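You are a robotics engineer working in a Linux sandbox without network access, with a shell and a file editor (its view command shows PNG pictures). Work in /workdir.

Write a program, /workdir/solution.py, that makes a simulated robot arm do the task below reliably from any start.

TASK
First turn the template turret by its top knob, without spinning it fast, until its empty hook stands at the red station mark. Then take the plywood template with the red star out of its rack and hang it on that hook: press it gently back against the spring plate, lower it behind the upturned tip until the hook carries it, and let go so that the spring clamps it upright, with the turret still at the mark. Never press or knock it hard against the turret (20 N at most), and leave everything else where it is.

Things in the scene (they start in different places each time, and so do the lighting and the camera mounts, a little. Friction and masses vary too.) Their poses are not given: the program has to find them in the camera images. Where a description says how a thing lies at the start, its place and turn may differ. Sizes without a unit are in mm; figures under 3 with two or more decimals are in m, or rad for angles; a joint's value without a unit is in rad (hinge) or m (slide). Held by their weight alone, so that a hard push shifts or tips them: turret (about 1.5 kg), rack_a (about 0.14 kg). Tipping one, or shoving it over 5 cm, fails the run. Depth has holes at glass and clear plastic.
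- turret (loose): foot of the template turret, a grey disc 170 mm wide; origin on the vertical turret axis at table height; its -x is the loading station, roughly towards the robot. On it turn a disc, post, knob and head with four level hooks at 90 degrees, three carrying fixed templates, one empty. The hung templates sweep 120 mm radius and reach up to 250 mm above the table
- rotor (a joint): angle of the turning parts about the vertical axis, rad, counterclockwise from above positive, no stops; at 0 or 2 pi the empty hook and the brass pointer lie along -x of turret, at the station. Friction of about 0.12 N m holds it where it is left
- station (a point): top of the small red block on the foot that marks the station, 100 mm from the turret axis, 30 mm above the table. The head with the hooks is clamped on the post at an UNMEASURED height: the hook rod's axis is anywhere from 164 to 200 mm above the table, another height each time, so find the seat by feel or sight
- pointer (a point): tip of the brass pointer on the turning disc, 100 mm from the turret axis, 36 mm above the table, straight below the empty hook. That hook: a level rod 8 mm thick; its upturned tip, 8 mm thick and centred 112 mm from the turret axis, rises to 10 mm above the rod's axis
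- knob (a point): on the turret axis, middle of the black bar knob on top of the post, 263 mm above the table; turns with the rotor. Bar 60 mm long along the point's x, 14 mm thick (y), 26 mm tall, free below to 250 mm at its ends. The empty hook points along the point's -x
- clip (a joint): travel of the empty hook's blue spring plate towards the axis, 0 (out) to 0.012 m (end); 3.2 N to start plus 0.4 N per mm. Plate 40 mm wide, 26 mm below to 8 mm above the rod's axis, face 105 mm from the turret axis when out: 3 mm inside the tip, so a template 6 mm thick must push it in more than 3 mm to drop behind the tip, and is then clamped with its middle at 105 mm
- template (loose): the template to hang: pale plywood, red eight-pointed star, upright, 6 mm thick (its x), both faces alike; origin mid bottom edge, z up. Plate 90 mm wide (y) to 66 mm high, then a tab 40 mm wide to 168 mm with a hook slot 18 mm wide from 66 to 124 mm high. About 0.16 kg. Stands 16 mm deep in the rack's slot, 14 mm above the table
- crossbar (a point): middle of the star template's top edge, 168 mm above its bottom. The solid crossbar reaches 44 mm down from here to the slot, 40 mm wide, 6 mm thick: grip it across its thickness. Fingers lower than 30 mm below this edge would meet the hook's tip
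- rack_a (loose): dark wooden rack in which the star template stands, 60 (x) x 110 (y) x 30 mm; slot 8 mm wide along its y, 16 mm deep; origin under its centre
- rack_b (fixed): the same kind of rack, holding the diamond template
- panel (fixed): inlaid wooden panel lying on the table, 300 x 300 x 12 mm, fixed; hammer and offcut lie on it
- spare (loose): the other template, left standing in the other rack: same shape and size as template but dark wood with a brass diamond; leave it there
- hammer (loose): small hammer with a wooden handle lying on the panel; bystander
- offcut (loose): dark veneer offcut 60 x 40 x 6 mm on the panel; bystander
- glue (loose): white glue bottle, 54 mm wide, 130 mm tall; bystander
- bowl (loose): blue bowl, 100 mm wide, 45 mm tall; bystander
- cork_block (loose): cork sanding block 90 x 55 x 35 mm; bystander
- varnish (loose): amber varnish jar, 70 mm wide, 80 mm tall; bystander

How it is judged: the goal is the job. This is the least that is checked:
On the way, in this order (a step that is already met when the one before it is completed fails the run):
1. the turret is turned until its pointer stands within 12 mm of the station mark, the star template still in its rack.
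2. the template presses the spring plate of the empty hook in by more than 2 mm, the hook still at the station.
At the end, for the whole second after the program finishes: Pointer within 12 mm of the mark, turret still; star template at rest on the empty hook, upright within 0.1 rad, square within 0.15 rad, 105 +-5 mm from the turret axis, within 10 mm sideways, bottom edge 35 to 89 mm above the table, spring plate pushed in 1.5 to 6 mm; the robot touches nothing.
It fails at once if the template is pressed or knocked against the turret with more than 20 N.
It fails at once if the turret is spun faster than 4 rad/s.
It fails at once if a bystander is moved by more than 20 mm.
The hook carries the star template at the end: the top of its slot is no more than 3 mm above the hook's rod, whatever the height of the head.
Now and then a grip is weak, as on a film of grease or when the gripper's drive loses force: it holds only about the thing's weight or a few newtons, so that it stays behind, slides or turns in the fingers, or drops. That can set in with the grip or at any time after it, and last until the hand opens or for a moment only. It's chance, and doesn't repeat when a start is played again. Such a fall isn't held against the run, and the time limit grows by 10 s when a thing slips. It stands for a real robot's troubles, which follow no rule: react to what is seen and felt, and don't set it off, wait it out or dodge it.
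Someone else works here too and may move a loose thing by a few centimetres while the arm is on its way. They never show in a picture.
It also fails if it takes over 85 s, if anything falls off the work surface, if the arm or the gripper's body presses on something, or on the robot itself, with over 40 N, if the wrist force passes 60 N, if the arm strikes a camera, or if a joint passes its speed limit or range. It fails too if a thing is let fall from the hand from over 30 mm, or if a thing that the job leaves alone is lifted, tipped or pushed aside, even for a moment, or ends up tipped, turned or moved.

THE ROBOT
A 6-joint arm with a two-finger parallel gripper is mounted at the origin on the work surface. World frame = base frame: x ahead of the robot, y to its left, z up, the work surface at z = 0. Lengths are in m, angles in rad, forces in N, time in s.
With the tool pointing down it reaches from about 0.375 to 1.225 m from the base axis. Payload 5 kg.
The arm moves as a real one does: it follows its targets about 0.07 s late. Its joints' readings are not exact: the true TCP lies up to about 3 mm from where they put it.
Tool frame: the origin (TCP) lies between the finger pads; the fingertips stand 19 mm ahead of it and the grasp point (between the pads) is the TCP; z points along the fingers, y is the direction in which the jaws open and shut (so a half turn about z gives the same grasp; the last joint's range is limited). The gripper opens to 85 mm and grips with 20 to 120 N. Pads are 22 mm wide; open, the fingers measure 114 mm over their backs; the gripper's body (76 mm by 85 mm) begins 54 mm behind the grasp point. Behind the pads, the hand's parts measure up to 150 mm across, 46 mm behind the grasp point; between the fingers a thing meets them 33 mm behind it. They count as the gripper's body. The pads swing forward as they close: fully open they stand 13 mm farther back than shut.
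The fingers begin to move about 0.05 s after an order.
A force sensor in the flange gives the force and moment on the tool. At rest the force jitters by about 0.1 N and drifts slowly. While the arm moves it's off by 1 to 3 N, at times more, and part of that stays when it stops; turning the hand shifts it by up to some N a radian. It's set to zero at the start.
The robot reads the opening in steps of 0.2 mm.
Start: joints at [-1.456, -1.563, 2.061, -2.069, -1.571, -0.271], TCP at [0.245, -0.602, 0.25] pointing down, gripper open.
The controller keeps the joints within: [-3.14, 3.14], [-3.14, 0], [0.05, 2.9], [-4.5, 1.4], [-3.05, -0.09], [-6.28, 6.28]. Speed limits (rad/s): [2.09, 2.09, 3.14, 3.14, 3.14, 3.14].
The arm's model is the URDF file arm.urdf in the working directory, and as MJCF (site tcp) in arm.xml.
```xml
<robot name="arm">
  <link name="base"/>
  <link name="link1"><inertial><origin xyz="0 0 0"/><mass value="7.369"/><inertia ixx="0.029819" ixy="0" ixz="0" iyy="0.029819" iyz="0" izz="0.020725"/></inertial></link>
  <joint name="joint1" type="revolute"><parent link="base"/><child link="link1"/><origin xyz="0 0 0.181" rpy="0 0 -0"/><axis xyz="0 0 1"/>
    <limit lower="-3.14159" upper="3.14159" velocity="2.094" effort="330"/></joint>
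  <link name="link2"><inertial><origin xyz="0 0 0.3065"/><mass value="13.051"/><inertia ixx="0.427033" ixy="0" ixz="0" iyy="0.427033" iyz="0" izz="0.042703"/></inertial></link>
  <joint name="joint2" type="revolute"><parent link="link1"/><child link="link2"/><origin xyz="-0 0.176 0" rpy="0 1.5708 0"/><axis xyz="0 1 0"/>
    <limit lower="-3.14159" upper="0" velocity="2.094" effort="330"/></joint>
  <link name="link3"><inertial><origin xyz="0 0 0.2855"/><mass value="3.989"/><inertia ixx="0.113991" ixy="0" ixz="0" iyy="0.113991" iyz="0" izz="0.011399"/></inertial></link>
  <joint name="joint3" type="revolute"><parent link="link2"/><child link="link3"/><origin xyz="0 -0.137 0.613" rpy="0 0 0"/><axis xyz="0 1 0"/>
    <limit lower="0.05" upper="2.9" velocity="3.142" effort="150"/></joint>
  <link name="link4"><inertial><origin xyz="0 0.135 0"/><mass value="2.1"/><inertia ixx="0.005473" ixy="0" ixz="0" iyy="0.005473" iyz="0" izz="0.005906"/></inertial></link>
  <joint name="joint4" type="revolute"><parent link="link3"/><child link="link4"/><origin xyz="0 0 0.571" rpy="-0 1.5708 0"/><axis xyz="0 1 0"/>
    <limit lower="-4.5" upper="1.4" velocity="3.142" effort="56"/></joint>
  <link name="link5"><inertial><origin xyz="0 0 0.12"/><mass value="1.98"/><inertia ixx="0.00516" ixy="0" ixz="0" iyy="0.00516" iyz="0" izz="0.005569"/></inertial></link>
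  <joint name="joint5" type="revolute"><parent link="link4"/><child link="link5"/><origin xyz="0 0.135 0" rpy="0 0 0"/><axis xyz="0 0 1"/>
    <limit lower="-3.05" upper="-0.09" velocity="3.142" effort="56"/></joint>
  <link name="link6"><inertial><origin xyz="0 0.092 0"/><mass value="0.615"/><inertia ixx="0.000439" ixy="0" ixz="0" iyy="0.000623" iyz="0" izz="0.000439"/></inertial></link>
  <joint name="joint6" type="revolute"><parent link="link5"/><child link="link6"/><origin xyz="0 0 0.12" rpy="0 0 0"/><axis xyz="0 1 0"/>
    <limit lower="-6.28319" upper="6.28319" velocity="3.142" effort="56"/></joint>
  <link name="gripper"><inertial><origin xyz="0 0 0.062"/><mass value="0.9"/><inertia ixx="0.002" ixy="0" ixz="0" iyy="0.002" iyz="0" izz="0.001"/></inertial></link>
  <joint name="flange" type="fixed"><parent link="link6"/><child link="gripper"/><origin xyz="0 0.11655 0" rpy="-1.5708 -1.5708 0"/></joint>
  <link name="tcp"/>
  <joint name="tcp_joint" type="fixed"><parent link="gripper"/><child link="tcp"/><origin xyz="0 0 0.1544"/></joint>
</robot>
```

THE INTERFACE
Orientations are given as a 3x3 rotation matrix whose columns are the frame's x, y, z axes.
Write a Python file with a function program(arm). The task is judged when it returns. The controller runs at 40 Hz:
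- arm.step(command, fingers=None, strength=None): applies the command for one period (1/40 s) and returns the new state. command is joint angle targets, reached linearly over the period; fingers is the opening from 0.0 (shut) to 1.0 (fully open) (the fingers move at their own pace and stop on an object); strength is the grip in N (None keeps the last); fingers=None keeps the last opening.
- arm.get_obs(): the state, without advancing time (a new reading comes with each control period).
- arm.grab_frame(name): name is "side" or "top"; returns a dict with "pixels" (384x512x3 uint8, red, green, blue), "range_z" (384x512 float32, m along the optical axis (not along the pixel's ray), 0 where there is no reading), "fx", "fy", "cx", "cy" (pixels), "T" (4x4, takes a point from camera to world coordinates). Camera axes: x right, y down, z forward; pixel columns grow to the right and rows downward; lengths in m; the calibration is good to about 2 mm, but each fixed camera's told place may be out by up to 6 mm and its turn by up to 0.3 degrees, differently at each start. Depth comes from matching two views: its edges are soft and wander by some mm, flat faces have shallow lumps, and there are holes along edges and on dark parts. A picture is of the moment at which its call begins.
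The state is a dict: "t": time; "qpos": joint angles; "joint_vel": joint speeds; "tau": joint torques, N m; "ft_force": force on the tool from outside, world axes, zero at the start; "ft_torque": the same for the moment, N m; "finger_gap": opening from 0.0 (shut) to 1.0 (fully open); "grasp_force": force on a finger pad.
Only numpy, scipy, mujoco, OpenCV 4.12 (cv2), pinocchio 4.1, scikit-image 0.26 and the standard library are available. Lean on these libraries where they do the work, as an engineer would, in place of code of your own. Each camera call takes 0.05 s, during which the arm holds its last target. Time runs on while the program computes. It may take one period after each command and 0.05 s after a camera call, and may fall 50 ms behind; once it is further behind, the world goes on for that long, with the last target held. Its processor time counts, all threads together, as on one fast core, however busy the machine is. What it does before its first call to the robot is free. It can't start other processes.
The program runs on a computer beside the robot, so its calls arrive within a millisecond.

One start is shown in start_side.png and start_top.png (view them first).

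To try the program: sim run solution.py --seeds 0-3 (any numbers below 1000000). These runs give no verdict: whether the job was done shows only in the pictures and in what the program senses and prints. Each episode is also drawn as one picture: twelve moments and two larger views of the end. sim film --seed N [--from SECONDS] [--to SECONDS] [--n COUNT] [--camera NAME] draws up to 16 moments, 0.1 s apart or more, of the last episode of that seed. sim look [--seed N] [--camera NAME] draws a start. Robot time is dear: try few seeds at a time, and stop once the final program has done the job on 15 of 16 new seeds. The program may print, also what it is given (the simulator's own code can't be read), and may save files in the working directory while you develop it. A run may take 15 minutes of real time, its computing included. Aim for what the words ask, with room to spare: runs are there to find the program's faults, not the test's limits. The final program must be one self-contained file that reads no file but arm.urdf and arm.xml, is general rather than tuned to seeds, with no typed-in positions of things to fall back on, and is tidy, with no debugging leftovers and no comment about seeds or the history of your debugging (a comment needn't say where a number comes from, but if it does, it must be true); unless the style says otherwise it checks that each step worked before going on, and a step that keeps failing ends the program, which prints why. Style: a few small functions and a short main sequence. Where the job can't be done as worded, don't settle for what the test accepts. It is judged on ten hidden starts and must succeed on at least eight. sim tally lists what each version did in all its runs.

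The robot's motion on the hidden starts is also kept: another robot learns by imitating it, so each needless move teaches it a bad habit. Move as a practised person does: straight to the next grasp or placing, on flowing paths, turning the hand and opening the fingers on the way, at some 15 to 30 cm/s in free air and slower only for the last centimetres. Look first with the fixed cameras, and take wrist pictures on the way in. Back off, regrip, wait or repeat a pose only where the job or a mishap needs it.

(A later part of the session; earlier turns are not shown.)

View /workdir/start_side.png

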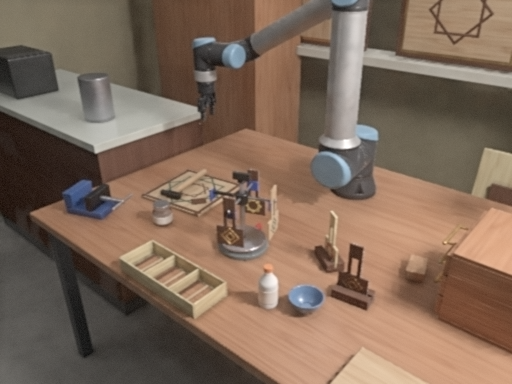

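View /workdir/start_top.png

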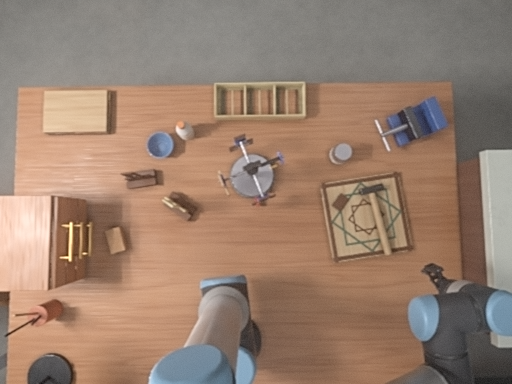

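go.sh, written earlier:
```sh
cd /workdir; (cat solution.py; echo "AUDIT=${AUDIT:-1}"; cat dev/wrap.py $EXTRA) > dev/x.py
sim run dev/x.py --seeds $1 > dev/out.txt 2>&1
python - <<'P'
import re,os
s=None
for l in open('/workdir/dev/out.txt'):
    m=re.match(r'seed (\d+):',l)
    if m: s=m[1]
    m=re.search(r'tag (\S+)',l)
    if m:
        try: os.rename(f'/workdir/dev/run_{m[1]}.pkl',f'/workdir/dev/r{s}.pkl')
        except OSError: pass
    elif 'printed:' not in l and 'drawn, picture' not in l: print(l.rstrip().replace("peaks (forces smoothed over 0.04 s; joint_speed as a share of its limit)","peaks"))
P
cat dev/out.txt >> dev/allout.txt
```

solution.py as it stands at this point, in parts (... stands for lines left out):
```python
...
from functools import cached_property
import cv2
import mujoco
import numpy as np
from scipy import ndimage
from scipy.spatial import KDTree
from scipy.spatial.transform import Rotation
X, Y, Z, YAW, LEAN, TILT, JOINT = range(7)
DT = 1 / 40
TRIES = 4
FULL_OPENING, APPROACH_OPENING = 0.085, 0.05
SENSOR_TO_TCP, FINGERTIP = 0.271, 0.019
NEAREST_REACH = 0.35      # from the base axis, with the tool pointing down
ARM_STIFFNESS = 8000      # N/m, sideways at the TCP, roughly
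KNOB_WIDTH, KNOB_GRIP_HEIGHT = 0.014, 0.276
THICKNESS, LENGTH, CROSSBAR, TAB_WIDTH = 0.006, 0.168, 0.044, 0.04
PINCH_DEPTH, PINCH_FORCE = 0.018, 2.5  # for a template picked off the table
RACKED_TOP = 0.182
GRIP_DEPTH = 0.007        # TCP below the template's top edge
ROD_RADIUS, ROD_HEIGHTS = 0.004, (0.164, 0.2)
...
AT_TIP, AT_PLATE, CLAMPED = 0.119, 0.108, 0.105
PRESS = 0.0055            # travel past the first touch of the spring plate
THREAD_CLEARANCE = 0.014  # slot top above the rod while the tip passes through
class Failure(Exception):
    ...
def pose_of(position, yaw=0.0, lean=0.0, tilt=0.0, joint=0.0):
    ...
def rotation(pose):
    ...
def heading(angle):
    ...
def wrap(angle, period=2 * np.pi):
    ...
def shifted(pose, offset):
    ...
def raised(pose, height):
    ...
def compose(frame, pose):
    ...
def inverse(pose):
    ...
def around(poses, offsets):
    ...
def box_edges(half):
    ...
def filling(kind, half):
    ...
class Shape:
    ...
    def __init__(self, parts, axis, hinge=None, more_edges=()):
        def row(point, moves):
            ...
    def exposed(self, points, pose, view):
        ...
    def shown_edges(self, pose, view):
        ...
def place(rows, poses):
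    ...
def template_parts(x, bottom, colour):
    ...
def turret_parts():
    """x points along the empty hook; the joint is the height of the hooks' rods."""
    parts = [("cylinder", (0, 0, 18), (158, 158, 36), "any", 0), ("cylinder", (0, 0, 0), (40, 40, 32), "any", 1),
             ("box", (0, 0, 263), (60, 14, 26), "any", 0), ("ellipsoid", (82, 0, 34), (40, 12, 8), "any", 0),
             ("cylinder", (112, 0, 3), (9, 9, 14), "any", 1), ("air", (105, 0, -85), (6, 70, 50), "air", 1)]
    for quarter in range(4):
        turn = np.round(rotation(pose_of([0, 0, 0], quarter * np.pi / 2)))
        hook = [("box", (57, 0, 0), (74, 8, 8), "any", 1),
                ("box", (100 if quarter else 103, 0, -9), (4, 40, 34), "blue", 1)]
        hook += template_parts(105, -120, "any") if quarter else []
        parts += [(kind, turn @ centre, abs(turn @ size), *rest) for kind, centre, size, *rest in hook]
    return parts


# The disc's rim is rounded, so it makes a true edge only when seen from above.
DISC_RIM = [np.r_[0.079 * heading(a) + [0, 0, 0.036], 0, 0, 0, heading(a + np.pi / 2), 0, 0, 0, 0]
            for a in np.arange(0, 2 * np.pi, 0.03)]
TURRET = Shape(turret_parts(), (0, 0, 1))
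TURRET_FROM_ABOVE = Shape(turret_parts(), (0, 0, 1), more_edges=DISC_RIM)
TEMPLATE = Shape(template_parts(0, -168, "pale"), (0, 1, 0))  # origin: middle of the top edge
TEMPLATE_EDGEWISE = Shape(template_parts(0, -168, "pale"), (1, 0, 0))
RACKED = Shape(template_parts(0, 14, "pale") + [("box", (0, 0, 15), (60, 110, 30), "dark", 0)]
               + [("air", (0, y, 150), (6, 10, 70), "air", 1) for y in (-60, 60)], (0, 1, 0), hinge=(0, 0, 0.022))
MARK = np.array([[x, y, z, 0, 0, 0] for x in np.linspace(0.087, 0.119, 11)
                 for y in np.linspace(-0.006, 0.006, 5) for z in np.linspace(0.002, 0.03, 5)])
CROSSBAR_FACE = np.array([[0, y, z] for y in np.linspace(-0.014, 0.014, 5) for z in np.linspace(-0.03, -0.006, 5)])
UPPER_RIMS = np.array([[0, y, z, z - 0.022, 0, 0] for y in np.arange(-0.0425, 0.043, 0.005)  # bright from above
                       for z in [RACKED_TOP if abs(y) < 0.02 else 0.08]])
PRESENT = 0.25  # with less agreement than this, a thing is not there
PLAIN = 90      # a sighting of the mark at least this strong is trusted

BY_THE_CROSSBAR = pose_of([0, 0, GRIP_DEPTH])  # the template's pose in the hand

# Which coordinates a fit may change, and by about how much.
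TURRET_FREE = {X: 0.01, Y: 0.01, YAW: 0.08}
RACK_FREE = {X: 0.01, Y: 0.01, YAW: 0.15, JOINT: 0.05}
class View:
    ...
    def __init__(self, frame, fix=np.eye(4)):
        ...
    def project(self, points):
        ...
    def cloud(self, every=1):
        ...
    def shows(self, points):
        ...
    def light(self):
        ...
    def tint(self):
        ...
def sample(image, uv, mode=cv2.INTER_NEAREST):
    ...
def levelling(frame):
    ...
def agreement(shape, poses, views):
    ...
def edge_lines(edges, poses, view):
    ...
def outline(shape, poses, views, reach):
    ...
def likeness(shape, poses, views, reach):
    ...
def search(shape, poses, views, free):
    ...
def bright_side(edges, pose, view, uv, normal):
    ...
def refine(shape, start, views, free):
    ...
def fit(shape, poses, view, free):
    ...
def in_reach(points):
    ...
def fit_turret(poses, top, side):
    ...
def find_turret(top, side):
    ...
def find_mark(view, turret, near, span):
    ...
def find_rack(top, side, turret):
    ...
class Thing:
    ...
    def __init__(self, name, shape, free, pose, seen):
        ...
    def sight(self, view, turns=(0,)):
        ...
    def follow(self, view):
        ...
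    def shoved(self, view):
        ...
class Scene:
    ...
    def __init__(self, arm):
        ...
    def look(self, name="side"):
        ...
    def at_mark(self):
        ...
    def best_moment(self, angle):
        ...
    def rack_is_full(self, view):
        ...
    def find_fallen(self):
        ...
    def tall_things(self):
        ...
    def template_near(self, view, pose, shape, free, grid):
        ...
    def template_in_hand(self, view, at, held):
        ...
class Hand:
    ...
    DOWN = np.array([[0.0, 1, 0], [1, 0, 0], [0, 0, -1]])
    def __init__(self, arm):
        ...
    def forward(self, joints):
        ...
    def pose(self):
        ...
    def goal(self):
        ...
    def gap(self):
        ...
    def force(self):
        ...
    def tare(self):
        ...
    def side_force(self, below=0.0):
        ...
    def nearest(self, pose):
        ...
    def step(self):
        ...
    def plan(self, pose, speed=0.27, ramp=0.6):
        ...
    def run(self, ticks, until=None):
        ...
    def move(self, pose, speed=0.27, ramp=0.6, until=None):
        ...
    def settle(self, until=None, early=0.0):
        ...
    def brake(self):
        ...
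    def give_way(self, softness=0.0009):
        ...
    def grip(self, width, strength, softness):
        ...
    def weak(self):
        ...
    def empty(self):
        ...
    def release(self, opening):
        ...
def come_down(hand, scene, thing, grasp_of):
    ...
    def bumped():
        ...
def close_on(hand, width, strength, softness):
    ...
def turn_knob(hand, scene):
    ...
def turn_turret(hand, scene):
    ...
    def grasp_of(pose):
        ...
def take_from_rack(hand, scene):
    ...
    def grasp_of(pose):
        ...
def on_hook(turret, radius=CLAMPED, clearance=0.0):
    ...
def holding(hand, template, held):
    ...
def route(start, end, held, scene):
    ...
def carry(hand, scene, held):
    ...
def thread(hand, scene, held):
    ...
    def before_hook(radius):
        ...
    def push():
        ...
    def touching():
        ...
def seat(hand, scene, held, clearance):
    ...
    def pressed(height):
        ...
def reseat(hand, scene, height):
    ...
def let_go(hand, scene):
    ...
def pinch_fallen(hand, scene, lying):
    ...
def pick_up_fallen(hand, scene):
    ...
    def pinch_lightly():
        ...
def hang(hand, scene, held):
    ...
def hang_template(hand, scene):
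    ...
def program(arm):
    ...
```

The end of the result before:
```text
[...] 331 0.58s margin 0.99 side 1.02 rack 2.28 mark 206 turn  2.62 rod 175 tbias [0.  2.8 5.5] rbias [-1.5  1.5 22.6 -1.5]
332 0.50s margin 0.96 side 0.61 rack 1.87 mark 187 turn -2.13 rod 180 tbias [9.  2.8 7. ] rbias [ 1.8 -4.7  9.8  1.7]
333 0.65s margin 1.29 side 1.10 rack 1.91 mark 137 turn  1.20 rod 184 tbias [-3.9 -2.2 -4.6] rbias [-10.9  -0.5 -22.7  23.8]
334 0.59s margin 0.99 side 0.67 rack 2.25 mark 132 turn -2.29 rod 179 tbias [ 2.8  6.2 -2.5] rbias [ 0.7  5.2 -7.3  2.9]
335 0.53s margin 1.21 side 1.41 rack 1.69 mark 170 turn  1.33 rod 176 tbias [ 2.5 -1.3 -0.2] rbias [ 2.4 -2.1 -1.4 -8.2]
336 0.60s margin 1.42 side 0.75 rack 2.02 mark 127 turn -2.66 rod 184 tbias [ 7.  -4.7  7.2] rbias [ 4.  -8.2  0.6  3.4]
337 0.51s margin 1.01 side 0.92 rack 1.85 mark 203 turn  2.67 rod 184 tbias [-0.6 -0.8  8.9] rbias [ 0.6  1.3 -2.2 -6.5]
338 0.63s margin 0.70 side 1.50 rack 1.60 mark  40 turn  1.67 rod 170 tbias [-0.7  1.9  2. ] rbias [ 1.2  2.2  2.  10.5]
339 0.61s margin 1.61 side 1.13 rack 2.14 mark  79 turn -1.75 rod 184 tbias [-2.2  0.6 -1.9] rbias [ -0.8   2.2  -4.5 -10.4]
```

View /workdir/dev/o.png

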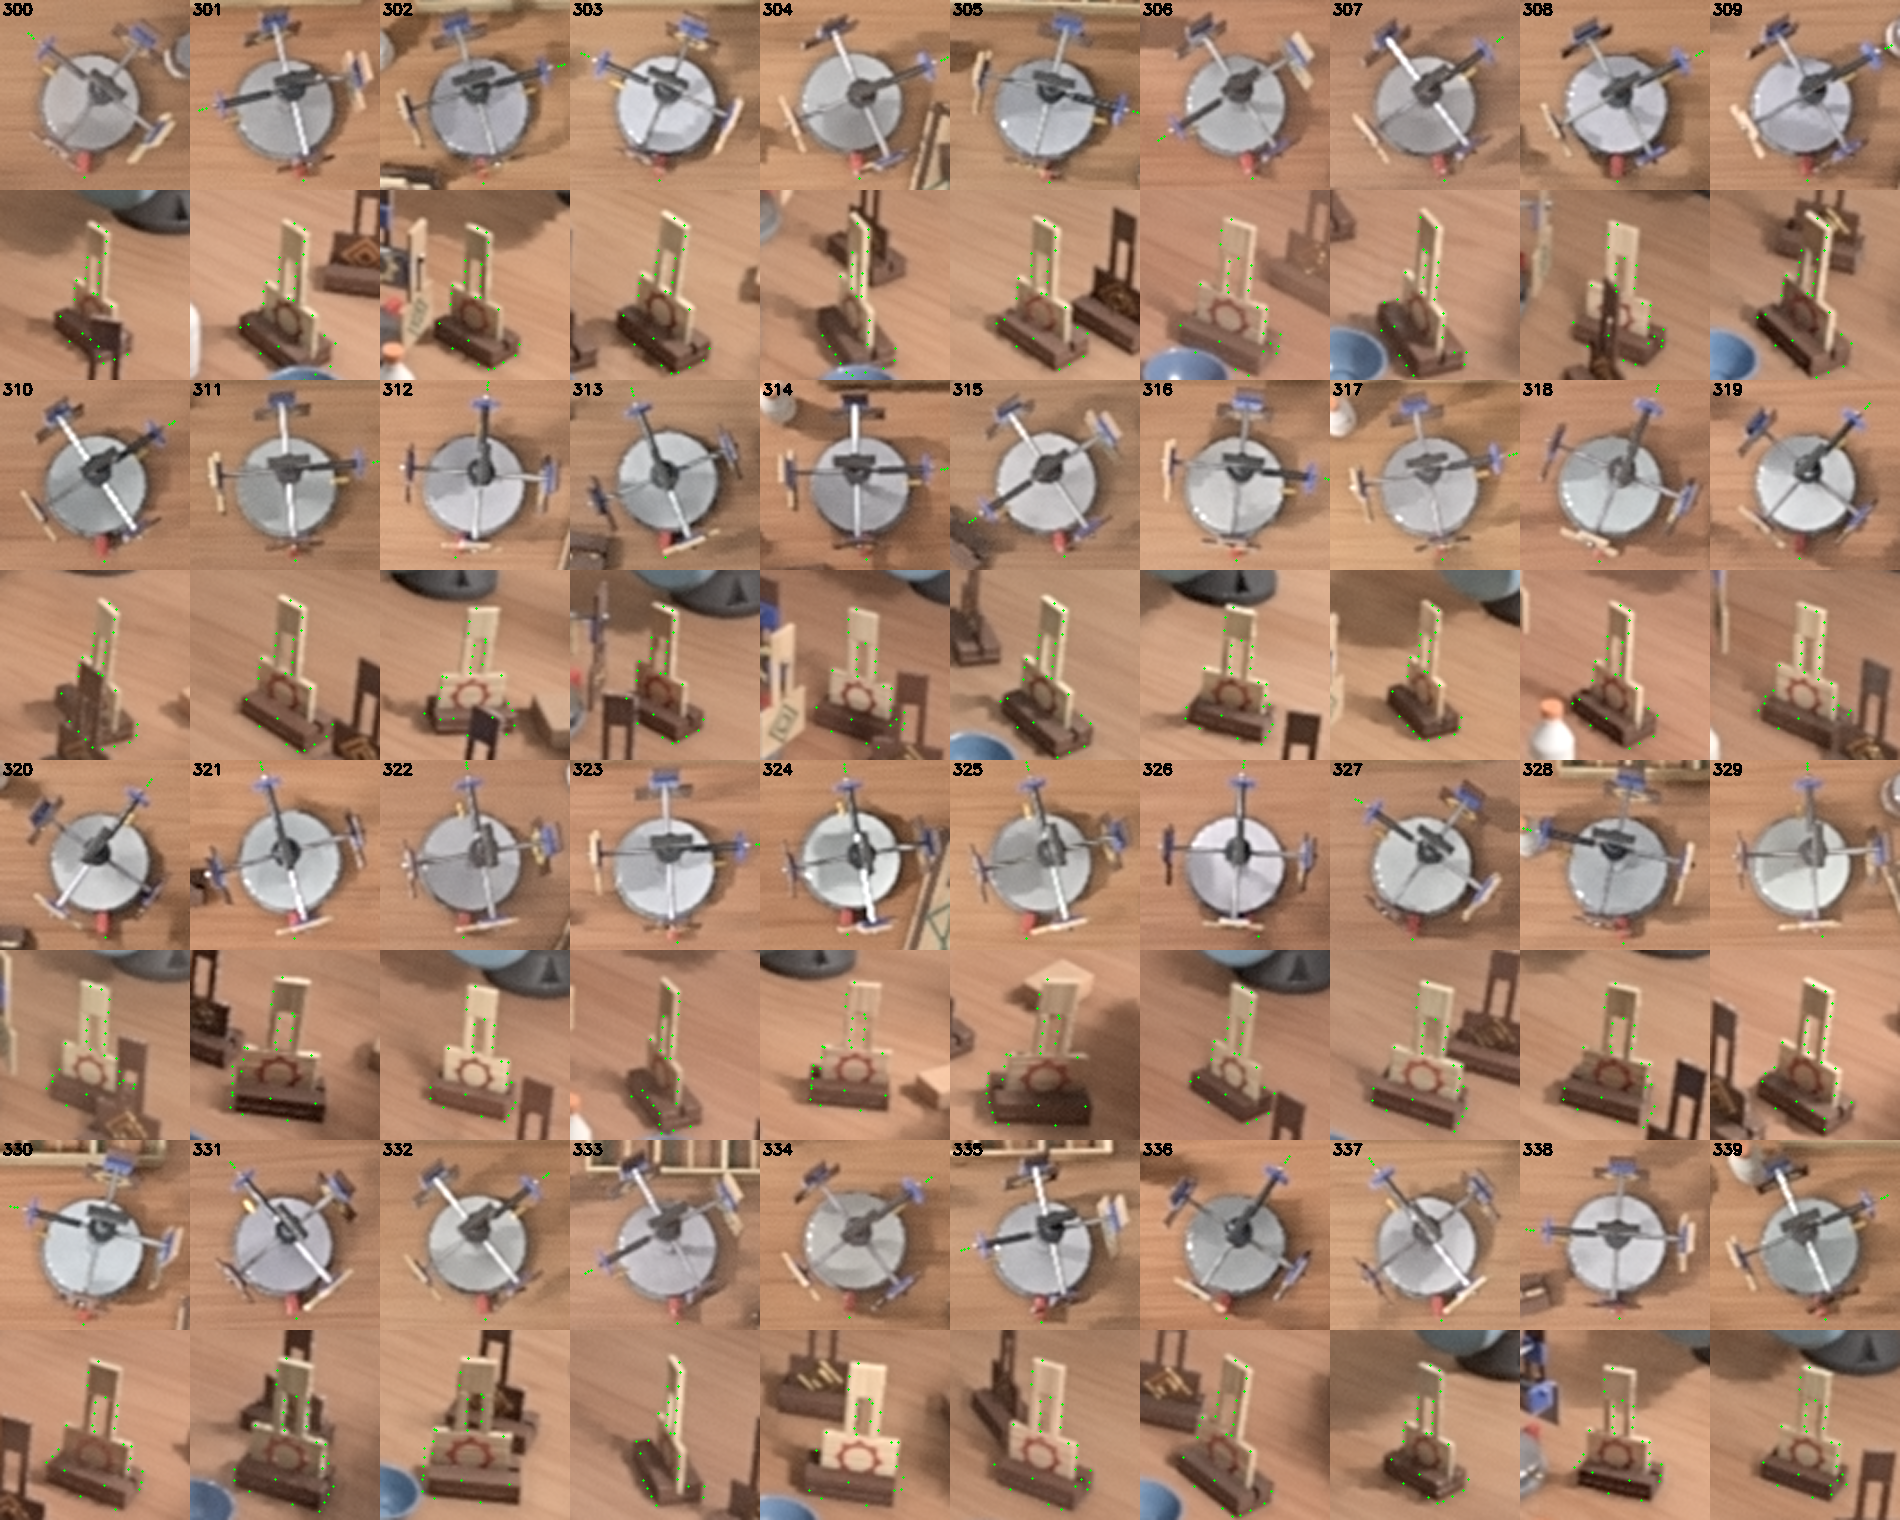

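```bash
cd /workdir && sed -i 's/^PRESENT = 0.25 /PRESENT = 0.15 /' solution.py && bash dev/go.sh 204,326,329; python dev/audit.py 204 326 329
```

View /workdir/dev/a.png

```text
seed 204: ran (20.96 s, 0.46 s of it while the program computed)
  peaks: {'wrist_N': 10.28, 'joint_speed': 0.46}
     0.00 mark 3.026 (near 2.911) 195
    turret [ 699.5 -163.7 4051.4  173.4] bias [1.4 0.1 8.6 0. ] turn -1.02 rack [570.6 224.6 -68.3  -3.8] bias [ 3.5  1.6  0.6 -6.2]
     5.28 grip True gap 13.1 F 31
     6.66 axis-est [-2.6  0.9] hand-axis [ 0.7 -0. ]
     6.71 sight turret [  2.2   1.4 -14.1   0. ]
    10.06 mark 3.005 (near 3.036) 167
    10.06 at_mark True -3.1 mm
    10.96 grip True gap 4.7 F 59
    11.38 route [array([556.7, 133.1, 224.3]), array([545.5,  40.7, 225.7]), array([ 523. , -144.1,  228.4])]
    13.36 template_near [-0.   2.   2.9  0.  21.1]
    13.36 template_near [ 0.   1.7 -0.2  0.   0. ]
    14.71 thread True radius 107.2
    16.31 seat True dz 0.4 [-8.1  1.7 10.9]
    17.21 template_near [ 0.  -1.9  0.4  0.   0. ]
    17.21 END
    audit top-robot [-0.6 -0.8  2.4]
seed 326: ran (22.15 s, 0.42 s of it while the program computed)
  peaks: {'wrist_N': 9.0, 'joint_speed': 0.53}
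     0.00 mark 3.404 (near 3.015) 38
    turret [ 606.3  -77.8 6189.5  191.4] bias [0.1 0.5 6.4 0. ] turn -2.78 rack [ 411.5  165.6 -198.5    0.9] bias [ -3.4  -1.6 -10.6  -5.5]
     5.50 grip True gap 13.1 F 31
     6.72 mark 3.352 (near 3.411) 131
     8.10 axis-est [-0.3  2.4] hand-axis [-0.8 -0.1]
    11.15 mark 3.342 (near 3.354) 63
    11.15 at_mark True -0.0 mm
    12.18 grip True gap 4.7 F 59
    12.60 route [array([416.2,  98.2, 228.9]), array([422.4,  28.1, 234.7]), array([ 434.8, -112. ,  246.4])]
    14.25 template_near [ 0.  -0.9  0.8  0.  16.7]
    14.25 template_near [ 0.   1.5  0.1  0.  -0. ]
    15.62 thread True radius 107.0
    17.62 seat True dz -2.4 [-8.   0.1  8.6]
    18.52 sight turret [ 1.6  1.3 20.6  0. ]
    18.52 template_near [ 0.  -1.8 -2.1  0.   0. ]
    18.52 END
    audit top-robot [-0.2 -0.2  2.3]
seed 329: ran (22.82 s, 0.38 s of it while the program computed)
  peaks: {'wrist_N': 9.57, 'joint_speed': 0.53}
     0.00 mark 3.409 (near 2.853) 0
    turret [ 590.9 -172.8   44.7  187. ] bias [0.3 3.4 0.8 0. ] turn -2.92 rack [ 532.8  322.7 -156.5   -7.7] bias [2.9 5.2 0.2 4.6]
     5.15 grip True gap 13.1 F 31
     6.45 mark 3.360 (near 3.410) 154
     7.83 axis-est [2.2 1.8] hand-axis [2.2 0.4]
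     7.88 sight turret [1.9 0.6 5.3 0. ]
    11.57 mark 3.341 (near 3.360) 53
    11.57 at_mark True -0.0 mm
    12.60 grip True gap 4.7 F 59
    13.00 route [array([505.9, 191.2, 227.7]), array([478. ,  57.8, 232.5]), array([ 422.2, -208.9,  242. ])]
    15.68 template_near [-0.  -0.7 -1.1 -0.  -0.4]
    15.68 template_near [ 0.  -0.1  0.1  0.   0. ]
    17.05 thread True radius 107.0
    18.52 seat True dz 1.4 [-8.  -0.6 10. ]
    19.43 template_near [ 0.  -0.1  2.2  0.   0. ]
    19.43 END
    audit top-robot [0.4 0.5 6.9]
3 run
204 score 0.61 radial 106.3 lateral -0.6 gap above rod -0.2 tilt 0.000 mark off -1.1 mm (strength 95)
326 score 0.89 radial 104.1 lateral -3.4 gap above rod -0.0 tilt -0.001 mark off 0.3 mm (strength 35)
329 score 0.58 radial 105.7 lateral -1.2 gap above rod 2.0 tilt 0.001 mark off -0.3 mm (strength 12)
```

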